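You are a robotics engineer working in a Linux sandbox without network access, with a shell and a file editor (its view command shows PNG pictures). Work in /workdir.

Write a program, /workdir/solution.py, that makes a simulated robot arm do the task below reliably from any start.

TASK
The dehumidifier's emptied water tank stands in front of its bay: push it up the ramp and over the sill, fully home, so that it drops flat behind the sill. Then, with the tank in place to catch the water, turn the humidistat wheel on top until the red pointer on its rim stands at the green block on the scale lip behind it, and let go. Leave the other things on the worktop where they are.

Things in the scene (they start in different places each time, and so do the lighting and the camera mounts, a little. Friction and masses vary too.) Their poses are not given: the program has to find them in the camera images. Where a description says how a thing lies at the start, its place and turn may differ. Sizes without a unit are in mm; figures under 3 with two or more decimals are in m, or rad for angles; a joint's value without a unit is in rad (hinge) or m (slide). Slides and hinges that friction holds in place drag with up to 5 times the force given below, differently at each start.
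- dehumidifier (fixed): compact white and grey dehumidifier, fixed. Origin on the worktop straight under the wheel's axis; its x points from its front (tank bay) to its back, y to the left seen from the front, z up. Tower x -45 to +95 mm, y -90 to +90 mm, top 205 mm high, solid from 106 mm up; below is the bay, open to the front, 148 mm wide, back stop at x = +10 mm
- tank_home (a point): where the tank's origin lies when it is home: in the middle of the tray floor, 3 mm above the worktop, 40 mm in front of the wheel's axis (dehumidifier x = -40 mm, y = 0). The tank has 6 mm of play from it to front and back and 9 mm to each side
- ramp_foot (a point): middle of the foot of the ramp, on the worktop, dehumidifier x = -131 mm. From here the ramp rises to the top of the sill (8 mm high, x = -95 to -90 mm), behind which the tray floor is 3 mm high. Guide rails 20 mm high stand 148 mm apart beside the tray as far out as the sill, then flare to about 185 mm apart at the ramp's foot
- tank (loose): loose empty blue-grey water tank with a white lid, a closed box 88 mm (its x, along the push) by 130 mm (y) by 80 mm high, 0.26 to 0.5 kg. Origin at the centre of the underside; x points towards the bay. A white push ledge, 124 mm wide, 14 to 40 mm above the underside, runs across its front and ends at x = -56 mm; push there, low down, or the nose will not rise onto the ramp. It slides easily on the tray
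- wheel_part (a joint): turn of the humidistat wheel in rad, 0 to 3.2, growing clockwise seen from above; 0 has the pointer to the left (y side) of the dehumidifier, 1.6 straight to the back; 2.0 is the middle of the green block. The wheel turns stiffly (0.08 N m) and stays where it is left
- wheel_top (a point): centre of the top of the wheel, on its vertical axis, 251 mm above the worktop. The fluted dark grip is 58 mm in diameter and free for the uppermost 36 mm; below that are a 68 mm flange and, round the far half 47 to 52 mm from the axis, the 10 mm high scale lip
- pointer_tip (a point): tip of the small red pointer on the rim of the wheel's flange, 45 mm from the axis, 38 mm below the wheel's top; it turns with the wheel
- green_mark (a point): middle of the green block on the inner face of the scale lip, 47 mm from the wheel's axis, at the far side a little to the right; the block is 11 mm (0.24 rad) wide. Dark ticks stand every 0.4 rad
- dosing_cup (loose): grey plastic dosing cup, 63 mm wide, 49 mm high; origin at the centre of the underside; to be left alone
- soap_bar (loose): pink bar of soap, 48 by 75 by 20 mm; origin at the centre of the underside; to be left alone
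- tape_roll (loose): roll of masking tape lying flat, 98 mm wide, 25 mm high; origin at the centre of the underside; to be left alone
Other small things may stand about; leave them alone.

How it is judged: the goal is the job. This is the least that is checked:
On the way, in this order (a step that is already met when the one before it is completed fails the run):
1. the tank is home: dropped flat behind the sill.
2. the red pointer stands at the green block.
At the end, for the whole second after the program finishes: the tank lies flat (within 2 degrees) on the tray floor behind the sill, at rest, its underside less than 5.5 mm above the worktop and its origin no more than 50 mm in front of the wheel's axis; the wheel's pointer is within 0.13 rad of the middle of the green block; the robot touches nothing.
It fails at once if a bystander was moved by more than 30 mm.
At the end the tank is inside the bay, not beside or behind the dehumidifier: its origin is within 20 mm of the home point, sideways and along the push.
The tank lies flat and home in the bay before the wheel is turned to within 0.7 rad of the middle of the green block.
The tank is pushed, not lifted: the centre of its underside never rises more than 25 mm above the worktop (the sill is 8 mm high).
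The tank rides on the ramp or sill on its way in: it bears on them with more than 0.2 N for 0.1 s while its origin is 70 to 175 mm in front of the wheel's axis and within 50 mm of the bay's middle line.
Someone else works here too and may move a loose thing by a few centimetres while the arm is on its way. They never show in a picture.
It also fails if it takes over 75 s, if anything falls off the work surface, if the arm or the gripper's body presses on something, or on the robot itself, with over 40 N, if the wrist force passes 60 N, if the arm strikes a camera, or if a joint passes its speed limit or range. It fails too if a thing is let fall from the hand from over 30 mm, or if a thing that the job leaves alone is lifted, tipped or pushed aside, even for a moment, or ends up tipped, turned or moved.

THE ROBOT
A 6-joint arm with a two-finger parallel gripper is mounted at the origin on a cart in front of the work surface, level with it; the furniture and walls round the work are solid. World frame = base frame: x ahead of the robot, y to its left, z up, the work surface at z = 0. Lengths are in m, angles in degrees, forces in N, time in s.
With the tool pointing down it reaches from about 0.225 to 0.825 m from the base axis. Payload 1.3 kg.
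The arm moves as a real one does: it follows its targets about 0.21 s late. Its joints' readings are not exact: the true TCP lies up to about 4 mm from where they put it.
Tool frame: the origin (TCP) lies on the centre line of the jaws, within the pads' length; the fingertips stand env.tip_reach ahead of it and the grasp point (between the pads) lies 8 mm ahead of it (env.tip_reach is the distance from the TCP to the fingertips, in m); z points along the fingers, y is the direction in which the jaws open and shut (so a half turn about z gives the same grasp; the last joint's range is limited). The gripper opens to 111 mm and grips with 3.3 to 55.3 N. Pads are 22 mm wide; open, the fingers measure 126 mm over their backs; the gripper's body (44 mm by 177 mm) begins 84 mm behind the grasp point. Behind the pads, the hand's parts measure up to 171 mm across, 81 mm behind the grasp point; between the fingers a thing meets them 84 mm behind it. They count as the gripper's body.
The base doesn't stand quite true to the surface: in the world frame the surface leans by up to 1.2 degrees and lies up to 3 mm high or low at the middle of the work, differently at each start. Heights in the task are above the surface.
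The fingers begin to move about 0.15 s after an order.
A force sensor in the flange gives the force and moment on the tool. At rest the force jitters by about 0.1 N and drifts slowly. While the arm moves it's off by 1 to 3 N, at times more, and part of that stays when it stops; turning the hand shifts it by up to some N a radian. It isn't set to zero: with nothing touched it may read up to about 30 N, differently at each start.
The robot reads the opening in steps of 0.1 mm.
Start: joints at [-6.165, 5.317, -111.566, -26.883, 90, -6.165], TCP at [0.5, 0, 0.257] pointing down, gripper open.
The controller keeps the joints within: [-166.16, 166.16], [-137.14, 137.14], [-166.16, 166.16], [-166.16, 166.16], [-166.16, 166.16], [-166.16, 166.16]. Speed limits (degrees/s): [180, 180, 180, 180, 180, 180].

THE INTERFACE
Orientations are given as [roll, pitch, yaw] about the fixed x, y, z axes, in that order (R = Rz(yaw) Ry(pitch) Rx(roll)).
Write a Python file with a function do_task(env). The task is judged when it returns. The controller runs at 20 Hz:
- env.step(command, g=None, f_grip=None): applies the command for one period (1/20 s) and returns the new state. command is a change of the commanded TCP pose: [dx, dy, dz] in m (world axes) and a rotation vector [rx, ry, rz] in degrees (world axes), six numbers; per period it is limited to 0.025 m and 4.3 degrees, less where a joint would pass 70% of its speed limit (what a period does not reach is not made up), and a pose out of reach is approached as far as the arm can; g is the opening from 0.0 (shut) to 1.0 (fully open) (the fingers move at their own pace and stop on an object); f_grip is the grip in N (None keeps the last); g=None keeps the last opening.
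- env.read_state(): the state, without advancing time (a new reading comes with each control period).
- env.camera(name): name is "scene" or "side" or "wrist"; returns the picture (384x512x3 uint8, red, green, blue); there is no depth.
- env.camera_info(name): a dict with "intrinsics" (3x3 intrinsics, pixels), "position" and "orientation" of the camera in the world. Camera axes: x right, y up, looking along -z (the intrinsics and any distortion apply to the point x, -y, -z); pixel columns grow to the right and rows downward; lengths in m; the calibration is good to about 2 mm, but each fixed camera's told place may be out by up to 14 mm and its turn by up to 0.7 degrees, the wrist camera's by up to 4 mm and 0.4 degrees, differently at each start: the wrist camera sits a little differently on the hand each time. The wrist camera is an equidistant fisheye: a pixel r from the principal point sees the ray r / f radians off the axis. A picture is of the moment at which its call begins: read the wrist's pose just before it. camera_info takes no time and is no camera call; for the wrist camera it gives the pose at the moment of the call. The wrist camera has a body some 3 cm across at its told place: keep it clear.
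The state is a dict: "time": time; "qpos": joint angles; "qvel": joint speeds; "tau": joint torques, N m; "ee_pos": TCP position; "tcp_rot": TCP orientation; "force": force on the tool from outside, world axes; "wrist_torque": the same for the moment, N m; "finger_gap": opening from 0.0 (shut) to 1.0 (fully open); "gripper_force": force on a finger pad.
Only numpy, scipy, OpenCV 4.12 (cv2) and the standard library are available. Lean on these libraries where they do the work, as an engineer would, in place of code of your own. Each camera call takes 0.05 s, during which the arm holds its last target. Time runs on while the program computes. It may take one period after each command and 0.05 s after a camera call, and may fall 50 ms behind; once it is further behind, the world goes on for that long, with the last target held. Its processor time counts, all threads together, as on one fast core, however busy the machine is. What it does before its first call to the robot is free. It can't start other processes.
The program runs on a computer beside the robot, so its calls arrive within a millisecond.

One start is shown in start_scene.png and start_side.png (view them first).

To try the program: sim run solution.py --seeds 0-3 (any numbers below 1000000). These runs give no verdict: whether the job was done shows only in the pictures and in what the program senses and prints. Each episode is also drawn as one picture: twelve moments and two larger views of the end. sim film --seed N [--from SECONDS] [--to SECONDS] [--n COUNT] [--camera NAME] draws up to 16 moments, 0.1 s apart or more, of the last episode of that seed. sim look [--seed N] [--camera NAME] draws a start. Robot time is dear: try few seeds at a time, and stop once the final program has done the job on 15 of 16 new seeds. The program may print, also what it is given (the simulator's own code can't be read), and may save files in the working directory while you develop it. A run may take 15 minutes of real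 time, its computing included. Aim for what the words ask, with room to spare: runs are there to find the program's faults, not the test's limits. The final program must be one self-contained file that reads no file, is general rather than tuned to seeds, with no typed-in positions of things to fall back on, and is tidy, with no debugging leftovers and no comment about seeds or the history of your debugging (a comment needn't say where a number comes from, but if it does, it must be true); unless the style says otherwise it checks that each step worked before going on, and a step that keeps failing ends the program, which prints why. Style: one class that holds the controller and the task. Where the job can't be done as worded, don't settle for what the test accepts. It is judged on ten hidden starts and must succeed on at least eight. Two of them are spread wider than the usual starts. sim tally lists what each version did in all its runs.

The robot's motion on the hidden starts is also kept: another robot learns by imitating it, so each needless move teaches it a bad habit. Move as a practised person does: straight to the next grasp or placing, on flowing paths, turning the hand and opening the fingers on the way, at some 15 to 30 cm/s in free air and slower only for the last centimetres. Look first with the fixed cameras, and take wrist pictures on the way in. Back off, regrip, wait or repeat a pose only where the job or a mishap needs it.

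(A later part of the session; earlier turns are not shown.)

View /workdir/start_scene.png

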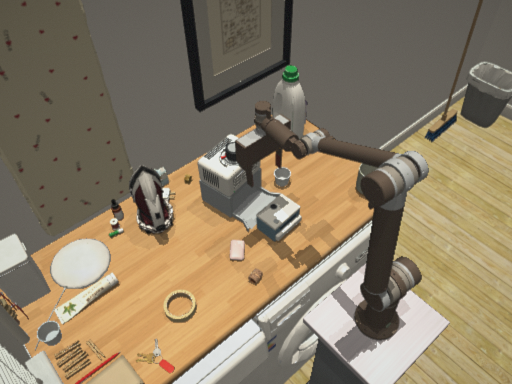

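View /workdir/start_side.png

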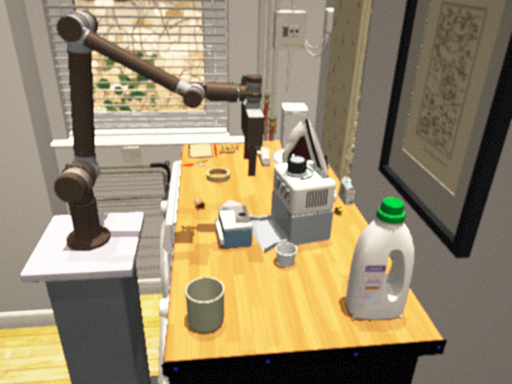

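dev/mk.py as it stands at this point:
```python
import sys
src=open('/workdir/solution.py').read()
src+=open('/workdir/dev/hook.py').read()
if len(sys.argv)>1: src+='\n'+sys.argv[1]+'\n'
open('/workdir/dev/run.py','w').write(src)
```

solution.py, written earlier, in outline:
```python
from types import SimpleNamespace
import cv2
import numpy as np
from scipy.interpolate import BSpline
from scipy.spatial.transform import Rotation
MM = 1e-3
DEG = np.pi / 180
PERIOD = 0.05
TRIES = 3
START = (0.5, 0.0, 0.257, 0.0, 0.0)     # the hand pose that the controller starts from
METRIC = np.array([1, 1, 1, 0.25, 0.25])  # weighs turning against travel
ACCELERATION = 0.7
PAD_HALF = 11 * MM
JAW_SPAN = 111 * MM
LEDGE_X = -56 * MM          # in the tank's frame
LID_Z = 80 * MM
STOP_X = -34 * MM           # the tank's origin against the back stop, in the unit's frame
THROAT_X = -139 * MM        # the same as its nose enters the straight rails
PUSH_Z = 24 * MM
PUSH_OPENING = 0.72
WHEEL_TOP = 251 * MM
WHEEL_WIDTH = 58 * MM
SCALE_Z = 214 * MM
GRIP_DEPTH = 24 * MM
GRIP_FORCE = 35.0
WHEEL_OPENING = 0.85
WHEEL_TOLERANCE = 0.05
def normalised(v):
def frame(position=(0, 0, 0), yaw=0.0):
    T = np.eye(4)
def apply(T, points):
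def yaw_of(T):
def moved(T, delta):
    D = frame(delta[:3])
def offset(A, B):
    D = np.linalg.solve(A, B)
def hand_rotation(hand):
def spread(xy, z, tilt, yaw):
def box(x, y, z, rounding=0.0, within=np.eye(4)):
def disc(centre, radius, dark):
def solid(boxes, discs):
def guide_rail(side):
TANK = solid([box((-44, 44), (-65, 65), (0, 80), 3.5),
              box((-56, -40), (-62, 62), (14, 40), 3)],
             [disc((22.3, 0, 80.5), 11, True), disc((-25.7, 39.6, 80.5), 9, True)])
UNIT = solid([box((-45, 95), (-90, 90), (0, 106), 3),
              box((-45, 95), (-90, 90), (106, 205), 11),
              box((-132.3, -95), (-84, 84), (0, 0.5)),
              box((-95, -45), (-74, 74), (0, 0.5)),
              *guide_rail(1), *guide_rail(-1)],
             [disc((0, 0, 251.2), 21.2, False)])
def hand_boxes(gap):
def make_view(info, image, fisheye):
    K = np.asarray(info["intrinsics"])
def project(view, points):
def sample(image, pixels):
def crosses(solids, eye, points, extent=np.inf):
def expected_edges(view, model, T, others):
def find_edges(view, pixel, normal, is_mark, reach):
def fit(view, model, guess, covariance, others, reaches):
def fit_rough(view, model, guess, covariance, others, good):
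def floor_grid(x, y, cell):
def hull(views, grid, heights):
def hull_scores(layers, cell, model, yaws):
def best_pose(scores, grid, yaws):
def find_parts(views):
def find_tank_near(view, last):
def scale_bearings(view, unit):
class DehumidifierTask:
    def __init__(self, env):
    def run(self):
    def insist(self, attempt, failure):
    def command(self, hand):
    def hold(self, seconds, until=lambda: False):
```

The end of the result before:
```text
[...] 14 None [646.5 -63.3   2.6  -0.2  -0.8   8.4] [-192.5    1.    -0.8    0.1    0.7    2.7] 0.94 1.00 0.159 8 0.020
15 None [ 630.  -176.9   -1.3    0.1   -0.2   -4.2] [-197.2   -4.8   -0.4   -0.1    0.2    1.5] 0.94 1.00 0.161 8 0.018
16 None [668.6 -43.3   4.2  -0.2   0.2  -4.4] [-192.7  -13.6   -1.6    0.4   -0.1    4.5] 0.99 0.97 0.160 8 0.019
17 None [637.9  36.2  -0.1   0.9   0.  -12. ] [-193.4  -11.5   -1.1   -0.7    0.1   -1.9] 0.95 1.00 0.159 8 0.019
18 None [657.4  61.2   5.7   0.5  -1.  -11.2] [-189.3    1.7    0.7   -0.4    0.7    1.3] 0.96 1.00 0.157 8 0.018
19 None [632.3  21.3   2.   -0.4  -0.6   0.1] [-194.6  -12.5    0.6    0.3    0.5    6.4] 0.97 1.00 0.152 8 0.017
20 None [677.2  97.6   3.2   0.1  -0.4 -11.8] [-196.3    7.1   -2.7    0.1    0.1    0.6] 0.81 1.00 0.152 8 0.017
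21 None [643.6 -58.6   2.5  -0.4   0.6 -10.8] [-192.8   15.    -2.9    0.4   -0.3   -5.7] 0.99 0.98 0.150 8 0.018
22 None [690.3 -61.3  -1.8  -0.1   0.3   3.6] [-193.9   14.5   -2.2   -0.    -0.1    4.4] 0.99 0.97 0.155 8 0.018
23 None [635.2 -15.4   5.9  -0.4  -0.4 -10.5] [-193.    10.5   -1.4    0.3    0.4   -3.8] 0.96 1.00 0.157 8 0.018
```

```bash
cd /workdir; python3 dev/mk.py; sim run dev/run.py --seeds 0-3
```

```text
seed 0: ran (13.77 s, 0.12 s of it while the program computed)
  peaks (forces smoothed over 0.04 s; joint_speed as a share of its limit): {'wrist_N': 10.7, 'joint_speed': 0.45}
  printed:
    locate_parts t= 0.28 F= 0.0 tank -190 11 4 unit [688.5 -25.6   3.6] -12.9 shares 1.00 1.00 
    reach_ledge  t= 2.27 F= 3.0 tank -190 10 3 minshare 0.95 q3 -149 dz -0.4 
    push         t= 5.33 F= 9.6 tank -34 0 -0 tcp [-104.     0.5   42.2] err [-3.3  0.8  0.5] 
    back_out     t= 6.08 F=12.1 tank -35 3 1 share 0.93 n 27 sight True 
    reach_wheel  t= 8.82 F= 6.1 ptr 0.515 green 1.984 share 0.91 gap 94.4 tcp [ -0.4   0.7 247.8] tz -0.09 
    grip_wheel   t= 9.38 F= 2.4 ptr 0.515 green 1.984 share 0.91 gap 57.4 tcp [ -0.5   0.8 246.4] tz -0.03 
    turn_wheel   t=11.43 F=15.7 ptr 1.958 green 1.975 share 0.91 gap 57.4 tcp [  0.    0.9 246.4] tz 0.29 
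    let_go       t=12.47 F= 4.2 ptr 1.974 green 1.973 share 0.89 gap 94.4 tcp [ -0.4   2.6 289.1] tz 0.05 
    done: the tank is home and the pointer stands at the green block
    /workdir/data/r_436551520.pkl
seed 1: ran (14.22 s, 0.12 s of it while the program computed)
  peaks (forces smoothed over 0.04 s; joint_speed as a share of its limit): {'wrist_N': 10.97, 'joint_speed': 0.41}
  printed:
    locate_parts t= 0.27 F= 0.0 tank -196 -3 -1 unit [634.1 -59.8   1.2] 10.9 shares 0.93 1.00 
    reach_ledge  t= 2.52 F= 3.8 tank -195 -3 -1 minshare 0.96 q3 -153 dz 0.6 
    push         t= 5.72 F= 9.7 tank -34 -0 0 tcp [-104.9   -0.5   42.4] err [-3.2 -0.8  0.9] 
    back_out     t= 6.47 F=10.1 tank -34 1 1 share 0.89 n 24 sight True 
    reach_wheel  t= 9.12 F= 5.7 ptr 0.517 green 1.984 share 0.92 gap 94.4 tcp [  1.3   4.4 248. ] tz -0.22 
    grip_wheel   t= 9.67 F=13.7 ptr 0.517 green 1.984 share 0.92 gap 57.4 tcp [  1.4  -2.7 246.6] tz -0.20 
    turn_wheel   t=11.87 F=24.6 ptr 1.953 green 1.973 share 0.96 gap 57.4 tcp [ -2.6  -2.3 246.8] tz -0.09 
    let_go       t=12.92 F= 9.0 ptr 1.953 green 1.970 share 0.90 gap 94.4 tcp [ -3.1  -2.3 290.1] tz -0.19 
    done: the tank is home and the pointer stands at the green block
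    /workdir/data/r_436498164.pkl
seed 2: ran (14.27 s, 0.12 s of it while the program computed)
  peaks (forces smoothed over 0.04 s; joint_speed as a share of its limit): {'wrist_N': 10.39, 'joint_speed': 0.44}
  printed:
    locate_parts t= 0.27 F= 0.0 tank -193 6 -6 unit [634.6 -13.2  -1. ] -11.2 shares 0.95 1.00 
    reach_ledge  t= 2.37 F= 3.1 tank -192 6 -6 minshare 0.96 q3 -154 dz -0.1 
    push         t= 5.67 F=11.0 tank -34 0 0 tcp [-103.1    0.    44.9] err [-3.1  0.7  1.5] 
    back_out     t= 6.42 F=12.1 tank -35 -0 1 share 0.96 n 25 sight True 
    reach_wheel  t= 9.07 F= 4.3 ptr 0.301 green 1.987 share 0.90 gap 94.4 tcp [ -0.4   0.6 248.2] tz -0.04 
    grip_wheel   t= 9.62 F= 0.8 ptr 0.301 green 1.987 share 0.90 gap 57.4 tcp [ -0.1   0.1 246.5] tz -0.05 
    turn_wheel   t=11.92 F= 8.8 ptr 1.96 green 1.970 share 0.97 gap 57.4 tcp [  0.3   0.3 246.7] tz 0.28 
    let_go       t=12.97 F= 6.6 ptr 1.968 green 1.970 share 0.90 gap 94.4 tcp [  0.1   3.2 289.7] tz 0.09 
    done: the tank is home and the pointer stands at the green block
    /workdir/data/r_437836427.pkl
seed 3: ran (13.82 s, 0.12 s of it while the program computed)
  peaks (forces smoothed over 0.04 s; joint_speed as a share of its limit): {'wrist_N': 5.92, 'joint_speed': 0.4}
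  printed:
    locate_parts t= 0.27 F= 0.0 tank -198 -2 -5 unit [ 642.7 -224.8   -3.3] 1.1 shares 0.93 1.00 
    reach_ledge  t= 2.82 F= 3.0 tank -198 -3 -5 minshare 0.96 q3 -149 dz -0.5 
    push         t= 5.87 F= 6.9 tank -34 0 0 tcp [-106.6   -0.3   42.7] err [-3.3  0.6  0.3] 
    back_out     t= 6.62 F= 8.1 tank -35 -0 1 share 0.96 n 26 sight True 
    reach_wheel  t= 9.02 F= 2.9 ptr 0.66 green 1.984 share 0.82 gap 94.4 tcp [  0.2   0.4 247.9] tz -0.02 
    grip_wheel   t= 9.57 F= 1.0 ptr 0.66 green 1.984 share 0.82 gap 57.4 tcp [  0.3   0.1 246.5] tz -0.01 
    turn_wheel   t=11.47 F= 4.8 ptr 1.966 green 1.976 share 0.92 gap 57.4 tcp [  0.2  -0.1 246.7] tz 0.32 
    let_go       t=12.52 F= 5.7 ptr 1.977 green 1.976 share 0.88 gap 94.4 tcp [  1.9   2.5 288.9] tz 0.04 
    done: the tank is home and the pointer stands at the green block
    /workdir/data/r_436375376.pkl
seed 0 drawn, picture: /workdir/pics/film_29_0.png
seed 1 drawn, picture: /workdir/pics/film_29_1.png
seed 2 drawn, picture: /workdir/pics/film_29_2.png
seed 3 drawn, picture: /workdir/pics/film_29_3.png
4 run
```

View /workdir/pics/film_29_1.png

```bash
cd /workdir; cat > dev/plot.py <<'E'
import sys,pickle,numpy as np,cv2; sys.path.insert(0,'.')
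from solution import *
L,PIC,U,T=pickle.load(open(sys.argv[1],'rb'))
t=np.array([l[3]['time'] for l in L]);p=np.array([l[3]['ee_pos'] for l in L]);F=np.array([l[3]['force'] for l in L]);q=(p-U[:3,3])@U[:3,:3]
c=(np.array([l[1][:3] for l in L])-U[:3,3])@U[:3,:3]
im=np.full((900,1500,3),255,np.uint8)
def pl(x,y,col): cv2.polylines(im,[np.c_[x,y].astype(np.int32)],False,col,1,cv2.LINE_AA)
X=lambda x:450+x*1300; Z=lambda z:480-z*1300
pl(X(q[:,0]),Z(q[:,2]-.019),(0,0,255));pl(X(c[:,0]),Z(c[:,2]-.019),(200,200,0))
cam=np.array([l[3]['ee_pos']+Rotation.from_euler('xyz',l[3]['tcp_rot'],degrees=True).apply([.0695,-.024,-.145]) for l in L]);cam=(cam-U[:3,3])@U[:3,:3]
pl(X(cam[:,0]),Z(cam[:,2]),(0,150,0))
for x0,x1,z0,z1 in((-.045,.095,0,.205),(-.029,.029,.205,.251),(-.24,-.15,0,.08),(-.252,-.24,.014,.04),(-.078,.01,.003,.083)): cv2.rectangle(im,(int(X(x0)),int(Z(z0))),(int(X(x1)),int(Z(z1))),(0,0,0))
tx=lambda t:20+t*1450/max(t.max(),1)
v=np.linalg.norm(np.diff(p,axis=0),axis=1)/np.diff(t); pl(tx(t)[1:],880-v*1000,(255,0,0))
yaw=np.array([l[3]['tcp_rot'][2] for l in L]); pl(tx(t),750-yaw*2,(0,150,0))
for k,col in enumerate(((0,0,255),(0,200,200),(200,0,200))): pl(tx(t),580-((F-F[0])@U[:3,:3])[:,k]*5,col)
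for y in (580,680,780,880): cv2.line(im,(0,y),(1500,y),(200,200,200))
pl(1100+q[:,0]*1300,250-q[:,1]*1300,(0,0,255))
cv2.imwrite('m.png',im)
E
python3 dev/plot.py data/r_436498164.pkl
```

View /workdir/m.png

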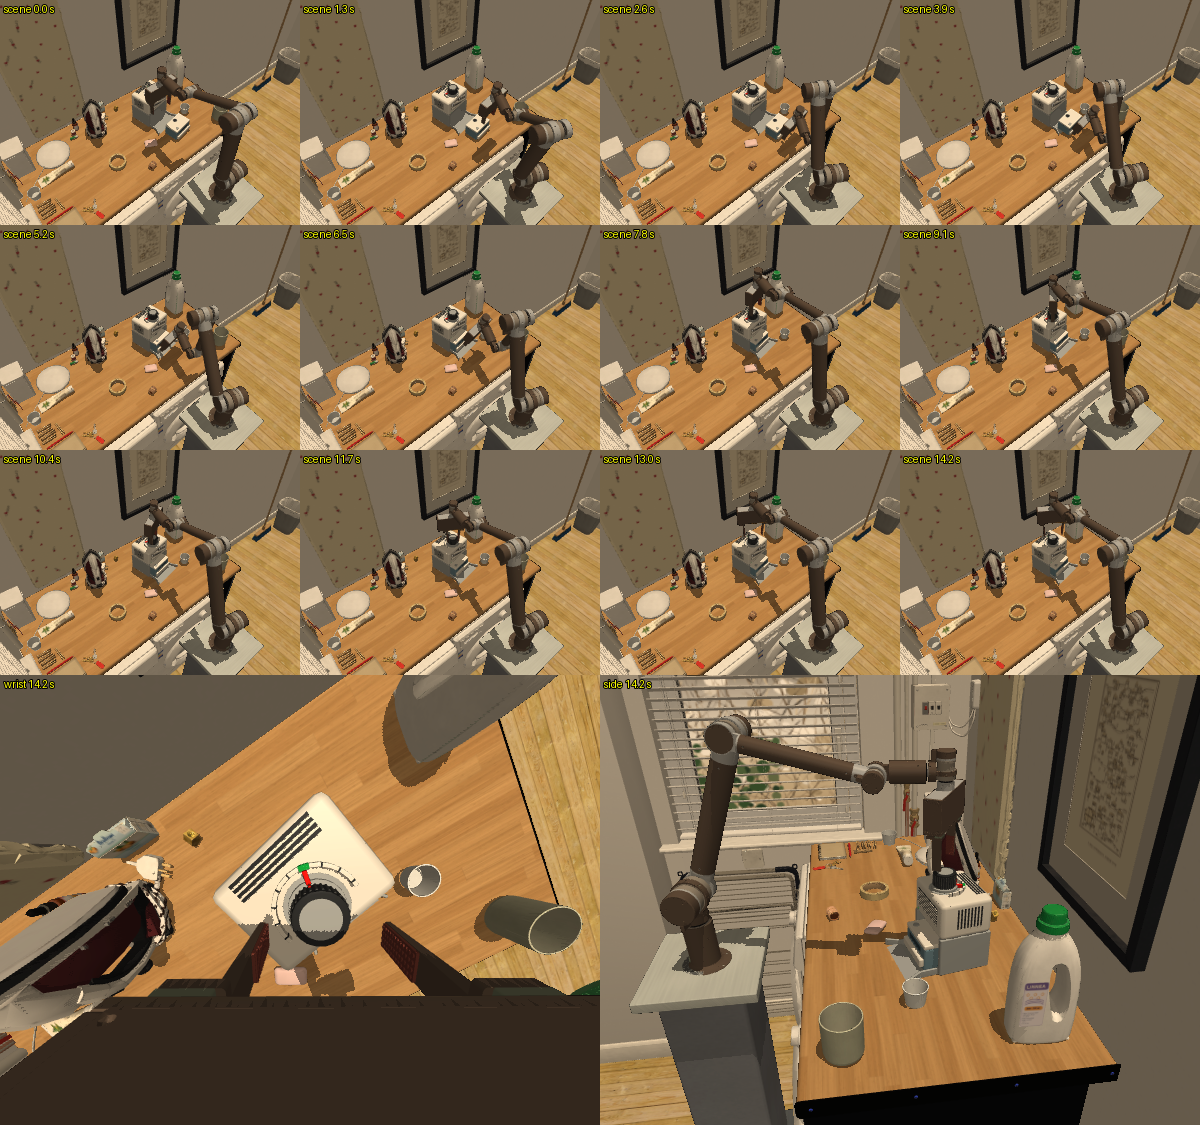

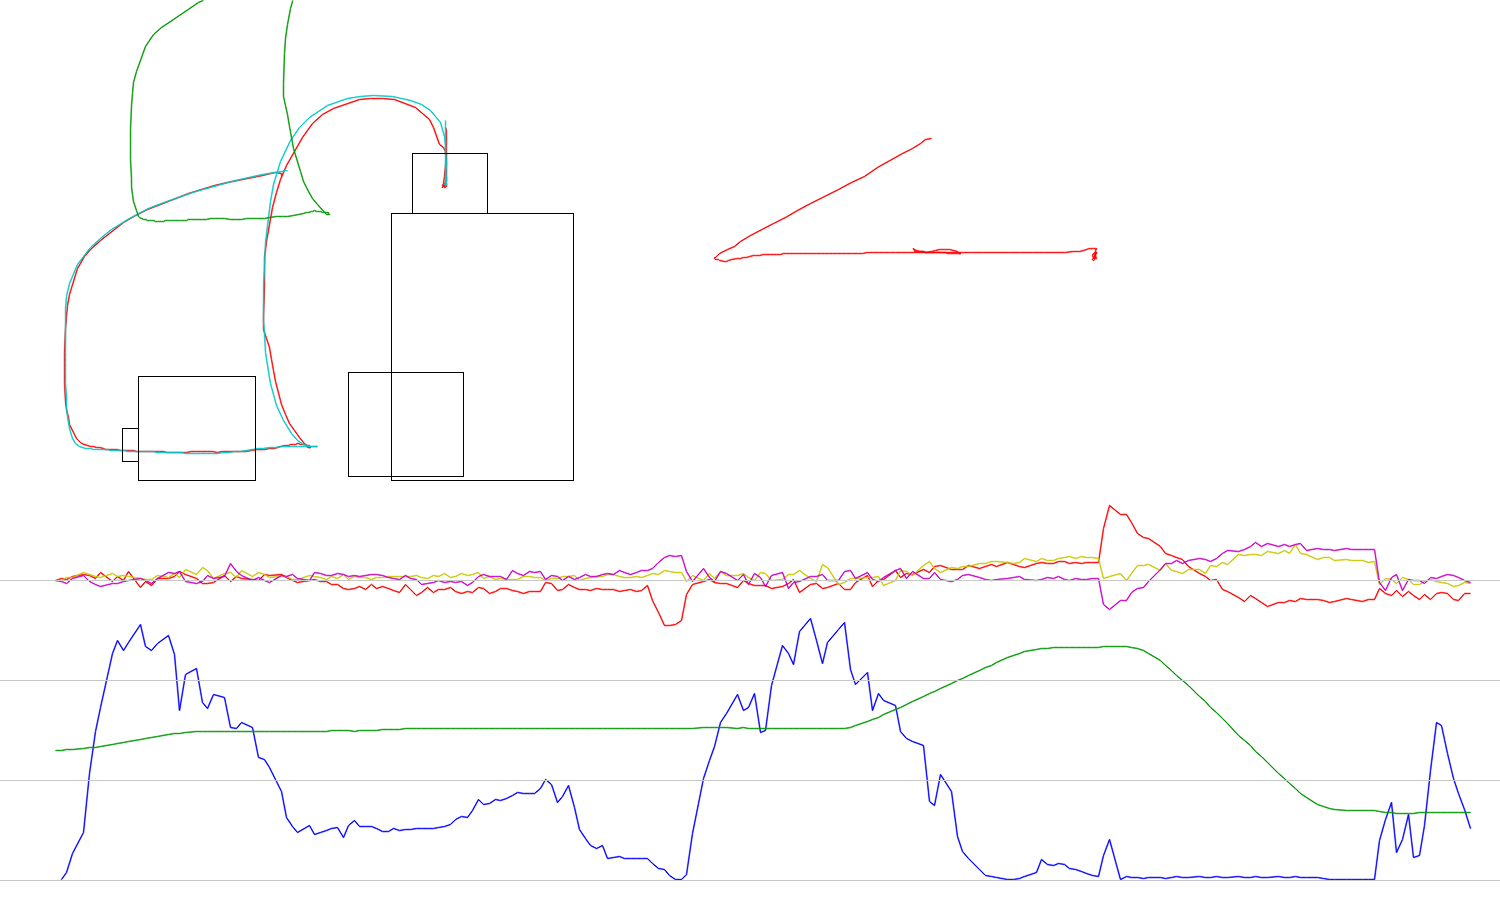

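```bash
cd /workdir; cat > dev/tail.py <<'E'
import sys,pickle,numpy as np; sys.path.insert(0,'.')
from solution import *
np.set_printoptions(suppress=True,linewidth=200,precision=1)
L,PIC,U,T=pickle.load(open(sys.argv[1],'rb'))
for ph,h,c,s in L:
    if float(sys.argv[2])<s['time']<float(sys.argv[3]): print(ph,'%.2f'%s['time'],(h[:3]-U[:3,3])@U[:3,:3]*1e3,h[3:]/DEG,(s['ee_pos']-U[:3,3])@U[:3,:3]*1e3,'%.1f'%s['tcp_rot'][2],(s['force']-L[0][3]['force'])@U[:3,:3],'%.0f %.0f'%(s['finger_gap']*111,s['gripper_force']))
E
python3 dev/tail.py data/r_436498164.pkl 7.9 13; python3 -c "
import pickle,numpy as np,cv2
from solution import *
L,PIC,U,T=pickle.load(open('data/r_436498164.pkl','rb'))
P=[p for p in PIC if 8.4<p[2]['time']<10.4]
o=[]
for p in P[:6]:
  v=make_view(p[3],p[4],True); r=fit(v,UNIT,U,spread(5,3,.5,2),[],(7,3)); print(p[2]['time'],offset(U,r.pose).round(4),r.share)
  im=cv2.resize(p[4][...,::-1],None,fx=1.3,fy=1.3)
  for q in expected_edges(v,UNIT,r.pose,[])[1]: cv2.circle(im,tuple(int(round(x)) for x in q*1.3+.15),1,(0,255,0),-1)
  o.append(im)
cv2.imwrite('m.png',np.vstack([np.hstack(o[:3]),np.hstack(o[3:])]))"
```

View /workdir/m.png

```text
reach_wheel 7.92 [ -3.3  -1.7 270.6] [28.5  0. ] [-12.5  -0.5 290. ] 24.1 [1.1 0.9 1.7] 94 0
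reach_wheel 8.02 [ -3.   -1.8 262.2] [30.1  0. ] [ -7.7   0.8 277.4] 26.9 [2.1 2.9 0.4] 94 0
reach_wheel 8.07 [ -3.1  -1.9 254.9] [31.8  0. ] [ -5.    0.8 274.6] 28.1 [1.5 3.7 0.2] 94 0
reach_wheel 8.12 [ -3.2  -2.  250.4] [33.4  0. ] [ -3.2   0.8 271.3] 29.4 [2.7 2.4 1.5] 94 0
reach_wheel 8.17 [ -3.3  -2.1 247.7] [35.  0.] [ -2.7   1.1 266.1] 30.7 [2.9 1.5 0.2] 94 0
reach_wheel 8.27 [ -3.3  -2.1 246.6] [36.6  0. ] [ -2.8   1.2 257.2] 33.4 [ 2.   2.4 -0.3] 94 0
reach_wheel 8.32 [ -3.5  -2.3 246.1] [38.2  0. ] [ -2.7   1.  255.1] 34.6 [2.  2.3 0.1] 94 0
reach_wheel 8.37 [ -3.6  -2.5 246.2] [39.8  0. ] [ -2.5   0.9 253.6] 35.8 [2.2 2.7 0.9] 94 0
reach_wheel 8.42 [ -3.7  -2.5 246.2] [41.4  0. ] [ -2.5   0.9 252.5] 37.2 [3.  2.8 1. ] 94 0
reach_wheel 8.52 [ -3.7  -2.6 246.2] [43.  0.] [ -2.5   0.9 251.5] 39.9 [2.4 3.2 0.5] 94 0
reach_wheel 8.57 [ -3.8  -2.8 246.3] [44.6  0. ] [ -2.5   0.9 251.3] 41.1 [2.8 3.2 0. ] 94 0
reach_wheel 8.62 [ -3.9  -2.9 246.3] [46.2  0. ] [ -2.5   0.9 251.1] 42.3 [ 3.2  3.8 -0.2] 94 0
reach_wheel 8.67 [ -4.   -3.  246.3] [47.8  0. ] [ -2.6   0.9 251. ] 43.6 [2.6 3.7 0.1] 94 0
reach_wheel 8.77 [ -4.   -3.1 246.3] [49.1  0. ] [ -2.6   0.9 251. ] 46.3 [3.6 3.4 0.4] 94 0
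reach_wheel 8.82 [ -4.1  -3.2 246.3] [49.9  0. ] [ -2.6   0.9 250.9] 47.3 [3.1 3.2 0.5] 94 0
reach_wheel 8.87 [ -4.1  -3.4 246.4] [50.5  0. ] [ -2.6   1.  250.9] 48.2 [2.8 3.6 0.6] 94 0
reach_wheel 8.92 [ -4.2  -3.5 246.4] [50.9  0. ] [ -2.6   0.8 250.9] 49.1 [2.5 4.2 0.1] 94 0
reach_wheel 9.02 [ -4.2  -3.5 246.4] [51.1  0. ] [ -2.7   0.6 250.1] 50.3 [ 3.2  3.7 -0.1] 94 0
reach_wheel 9.07 [ -4.3  -3.7 246.4] [51.2  0. ] [ -2.9   0.6 249.1] 50.7 [3.4 4.2 0.1] 94 0
reach_wheel 9.12 [ -4.3  -3.8 246.4] [51.2  0. ] [ -3.1   0.4 248.4] 50.9 [3.2 4.  0.4] 94 0
grip_wheel 9.17 [ -4.3  -3.8 246.4] [51.3  0. ] [ -3.3  -0.2 248. ] 51.1 [3.2 3.9 0.3] 94 0
grip_wheel 9.22 [ -4.3  -3.8 246.4] [51.3  0. ] [ -3.4  -0.9 247.8] 51.2 [3.7 4.2 0.7] 94 0
grip_wheel 9.27 [ -4.3  -3.8 246.4] [51.3  0. ] [ -3.7  -1.7 247.6] 51.2 [3.6 4.6 0.1] 94 0
grip_wheel 9.32 [ -4.3  -3.8 246.4] [51.3  0. ] [ -3.8  -2.2 247.3] 51.3 [ 3.4  4.7 -0.1] 94 0
grip_wheel 9.37 [ -4.3  -3.8 246.4] [51.3  0. ] [ -4.   -2.7 247.2] 51.3 [3.5 4.2 0.3] 94 0
grip_wheel 9.42 [ -4.3  -3.8 246.4] [51.3  0. ] [ -4.1  -3.1 247.1] 51.3 [3.3 4.7 0. ] 91 0
grip_wheel 9.47 [ -4.3  -3.8 246.4] [51.3  0. ] [ -4.2  -3.4 247. ] 51.3 [3.5 4.5 0.1] 85 0
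grip_wheel 9.52 [ -4.3  -3.8 246.4] [51.3  0. ] [ -4.2  -3.6 247. ] 51.3 [3.4 4.5 0.2] 77 0
grip_wheel 9.57 [ -4.3  -3.8 246.4] [51.3  0. ] [ -4.3  -3.7 247. ] 51.3 [3.6 4.3 0.3] 69 0
grip_wheel 9.62 [ -4.3  -3.8 246.4] [51.3  0. ] [ -3.8  -4.8 247.2] 51.5 [10.2  0.2 -4.9] 61 5
grip_wheel 9.67 [ -4.3  -3.8 246.4] [51.3  0. ] [ -2.9  -6.6 247. ] 51.7 [14.9  0.6 -5.8] 57 35
turn_wheel 9.77 [ -4.3  -3.8 246.4] [51.3  0. ] [ -2.9  -6.6 247. ] 51.6 [13.   1.3 -4. ] 57 35
turn_wheel 9.82 [ -4.   -4.5 246.4] [50.1  0. ] [ -2.9  -6.5 247. ] 51.6 [13.1 -0.2 -4. ] 57 35
turn_wheel 9.87 [ -3.7  -5.1 246.4] [48.9  0. ] [ -2.9  -6.6 247. ] 51.5 [11.6  1.4 -2.4] 57 35
turn_wheel 9.92 [ -3.5  -5.4 246.4] [47.1  0. ] [ -2.9  -6.7 247. ] 50.7 [ 9.4  2.9 -1.8] 57 35
turn_wheel 9.97 [ -3.4  -5.7 246.4] [44.9  0. ] [ -2.9  -6.7 246.9] 49.7 [ 8.5  3.  -1.4] 57 35
turn_wheel 10.02 [ -3.2  -6.  246.4] [42.1  0. ] [ -2.9  -6.5 247. ] 48.4 [ 8.4  3.1 -0.2] 57 35
turn_wheel 10.12 [ -3.2  -6.1 246.4] [38.  0.] [ -3.   -6.3 246.9] 44.5 [6.7 1.9 2.2] 57 35
turn_wheel 10.17 [ -3.1  -6.2 246.4] [33.9  0. ] [ -3.1  -6.2 246.9] 42.4 [5.4 3.2 3.2] 57 35
turn_wheel 10.22 [ -3.1  -6.2 246.4] [31.1  0. ] [ -3.2  -6.1 246.9] 40.0 [4.9 2.  3.2] 57 35
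turn_wheel 10.27 [ -3.1  -6.2 246.4] [28.4  0. ] [ -3.2  -5.9 246.9] 37.5 [4.6 1.6 3.8] 57 35
turn_wheel 10.32 [ -3.1  -6.2 246.4] [25.6  0. ] [ -3.3  -5.8 246.9] 34.9 [4.1 1.3 3.3] 57 35
turn_wheel 10.37 [ -3.1  -6.1 246.4] [22.9  0. ] [ -3.3  -5.7 246.9] 32.2 [2.8 2.2 4. ] 57 35
turn_wheel 10.47 [ -3.2  -6.  246.4] [18.8  0. ] [ -3.4  -5.4 246.9] 26.6 [1.4 2.1 4.2] 57 35
turn_wheel 10.52 [ -3.2  -6.  246.4] [14.6  0. ] [ -3.4  -5.2 246.9] 24.1 [0.7 1.4 4. ] 57 35
turn_wheel 10.57 [ -3.2  -5.8 246.4] [11.9  0. ] [ -3.5  -5.1 246.9] 21.4 [-0.1  2.9  3.8] 57 35
turn_wheel 10.62 [ -3.3  -5.7 246.4] [9.1 0. ] [ -3.5  -5.  246.9] 18.7 [0.2 2.7 4.3] 57 35
turn_wheel 10.67 [ -3.3  -5.5 246.4] [6.4 0. ] [ -3.5  -4.8 246.9] 15.9 [-1.8  3.4  5.3] 57 35
turn_wheel 10.72 [ -3.4  -5.4 246.4] [3.6 0. ] [ -3.5  -4.7 246.9] 13.1 [-2.4  3.2  5.8] 57 35
turn_wheel 10.82 [ -3.4  -5.2 246.4] [-0.5  0. ] [ -3.5  -4.4 246.9] 7.5 [-3.4  5.2  5.7] 57 35
turn_wheel 10.87 [ -3.4  -5.1 246.4] [-4.6  0. ] [ -3.5  -4.3 246.8] 4.9 [-4.2  4.8  6.2] 57 35
turn_wheel 10.92 [ -3.4  -4.9 246.4] [-7.4  0. ] [ -3.5  -4.1 246.8] 2.2 [-3.   5.   6.7] 57 35
turn_wheel 10.97 [ -3.4  -4.8 246.4] [-10.1   0. ] [ -3.5  -4.  246.8] -0.6 [-3.7  5.2  7.5] 57 35
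turn_wheel 11.02 [ -3.5  -4.6 246.4] [-12.9   0. ] [ -3.4  -3.8 246.9] -3.3 [-4.4  5.   6.7] 57 35
turn_wheel 11.07 [ -3.5  -4.4 246.4] [-15.6   0. ] [ -3.4  -3.7 246.9] -6.1 [-5.3  5.8  7.2] 57 35
turn_wheel 11.17 [ -3.5  -4.3 246.4] [-19.7   0. ] [ -3.3  -3.4 246.8] -11.7 [-4.5  5.2  6.8] 57 35
turn_wheel 11.22 [ -3.4  -4.2 246.4] [-23.7   0. ] [ -3.3  -3.3 246.8] -14.3 [-4.4  5.9  7.2] 57 35
turn_wheel 11.27 [ -3.4  -4.  246.4] [-25.9   0. ] [ -3.2  -3.1 246.8] -16.9 [-4.2  5.3  6.7] 57 35
turn_wheel 11.32 [ -3.4  -3.8 246.4] [-27.7   0. ] [ -3.2  -3.  246.8] -19.4 [-4.2  7.   7.1] 57 35
turn_wheel 11.37 [ -3.3  -3.6 246.4] [-29.3   0. ] [ -3.1  -2.9 246.8] -21.7 [-3.8  5.4  7.3] 57 35
turn_wheel 11.42 [ -3.3  -3.5 246.4] [-30.5   0. ] [ -3.1  -2.8 246.9] -23.8 [-3.8  5.1  5.9] 57 35
turn_wheel 11.52 [ -3.3  -3.3 246.4] [-31.8   0. ] [ -3.   -2.6 246.8] -27.2 [-3.9  4.1  6.4] 57 35
turn_wheel 11.57 [ -3.2  -3.2 246.4] [-31.4   0. ] [ -3.   -2.5 246.8] -28.3 [-4.2  4.4  6. ] 57 35
turn_wheel 11.62 [ -3.2  -3.  246.4] [-31.4   0. ] [ -2.9  -2.5 246.8] -29.1 [-4.6  4.5  6.1] 57 35
turn_wheel 11.67 [ -3.1  -2.9 246.4] [-31.4   0. ] [ -2.9  -2.5 246.8] -29.6 [-4.3  3.8  6. ] 57 35
turn_wheel 11.77 [ -3.1  -2.8 246.4] [-31.4   0. ] [ -2.9  -2.4 246.8] -30.1 [-3.8  4.1  6.3] 57 35
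turn_wheel 11.82 [ -3.   -2.7 246.4] [-31.4   0. ] [ -2.9  -2.4 246.8] -30.2 [-3.9  4.   6. ] 57 35
let_go 11.92 [ -3.   -2.6 246.4] [-31.4   0. ] [ -2.9  -2.4 246.8] -30.3 [-4.2  4.   6.1] 57 35
let_go 11.97 [ -3.   -2.6 246.4] [-31.4   0. ] [ -2.9  -2.4 246.8] -30.3 [-3.9  3.5  6.1] 57 35
let_go 12.02 [ -3.   -2.6 246.4] [-31.4   0. ] [ -2.9  -2.4 246.8] -30.3 [-3.9  3.7  6.1] 57 35
let_go 12.07 [ -3.   -2.6 246.4] [-31.4   0. ] [ -2.8  -1.6 245. ] -31.0 [-1.8 -0.8 -0.4] 61 0
let_go 12.12 [ -3.   -2.6 246.4] [-31.4   0. ] [ -4.2  -4.2 244.4] -31.2 [-2.7  0.3 -2.1] 67 0
let_go 12.17 [ -3.   -2.6 246.4] [-31.4   0. ] [ -4.5  -7.5 246.3] -31.5 [-3.1  0.1  0.4] 75 0
let_go 12.22 [ -3.   -2.6 246.4] [-31.4   0. ] [ -5.   -8.4 245.5] -31.7 [-2.1 -0.7  1.1] 82 0
let_go 12.27 [ -3.   -2.6 248.2] [-31.4   0. ] [ -5.8  -7.3 244. ] -31.7 [-3.4  0.5 -2. ] 90 0
let_go 12.32 [ -3.1  -2.6 251.7] [-31.4   0. ] [ -4.4  -4.7 245.2] -31.6 [-2.4  0.   0.2] 93 0
let_go 12.37 [ -3.1  -2.6 256.9] [-31.4   0. ] [ -5.   -5.5 245.5] -31.5 [-3.1 -0.9 -0.1] 94 0
let_go 12.42 [ -3.2  -2.6 263.9] [-31.4   0. ] [ -5.5  -4.5 245.2] -31.5 [-3.9 -0.9 -0.2] 94 0
let_go 12.47 [ -3.3  -2.5 272.7] [-31.4   0. ] [ -4.9  -3.1 247.4] -31.4 [-2.9 -0.3 -0.7] 94 0
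let_go 12.52 [ -3.4  -2.5 280.7] [-31.4   0. ] [ -4.3  -2.2 252.8] -31.4 [-3.9  0.   0.5] 94 0
let_go 12.57 [ -3.4  -2.5 286.8] [-31.4   0. ] [ -3.4  -2.2 260.6] -31.4 [-2.6 -0.3  0.3] 94 0
let_go 12.62 [ -3.5  -2.4 291.2] [-31.4   0. ] [ -2.8  -2.2 268.3] -31.4 [-2.4 -0.6  0.6] 94 0
let_go 12.67 [ -3.5  -2.4 293.9] [-31.4   0. ] [ -2.6  -2.2 274.6] -31.3 [-2.7 -0.7  1.2] 94 0
let_go 12.72 [ -3.5  -2.4 294.8] [-31.4   0. ] [ -2.8  -2.2 279.7] -31.4 [-4.  -1.3  0.9] 94 0
let_go 12.77 [ -3.5  -2.4 295.4] [-31.4   0. ] [ -2.9  -2.3 284. ] -31.4 [-4.  -1.2  0.5] 94 0
let_go 12.82 [ -3.5  -2.4 295.4] [-31.4   0. ] [ -3.   -2.3 287.6] -31.4 [-2.6 -0.6 -0.1] 94 0
let_go 12.87 [ -3.5  -2.4 295.4] [-31.4   0. ] [ -3.1  -2.3 290.1] -31.4 [-2.6 -0.6 -0.5] 94 0
8.4167 [-0.0039 -0.003   0.0003  0.0012 -0.0012 -0.0016] 0.8020833333333334
8.6667 [-0.0044 -0.0034  0.0005  0.0012  0.0004 -0.0007] 0.8229166666666666
8.9167 [-0.0047 -0.0037  0.0006  0.0014  0.0014 -0.0001] 0.7551020408163265
9.6667 [-0.0046 -0.004   0.0004  0.0013  0.0004 -0.0012] 0.7741935483870968
10.0167 [-0.0048 -0.0038  0.0006  0.001   0.0015  0.0003] 0.826530612244898
10.3667 [-0.0036 -0.0029  0.0001  0.0005 -0.0018 -0.0019] 0.8125
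```

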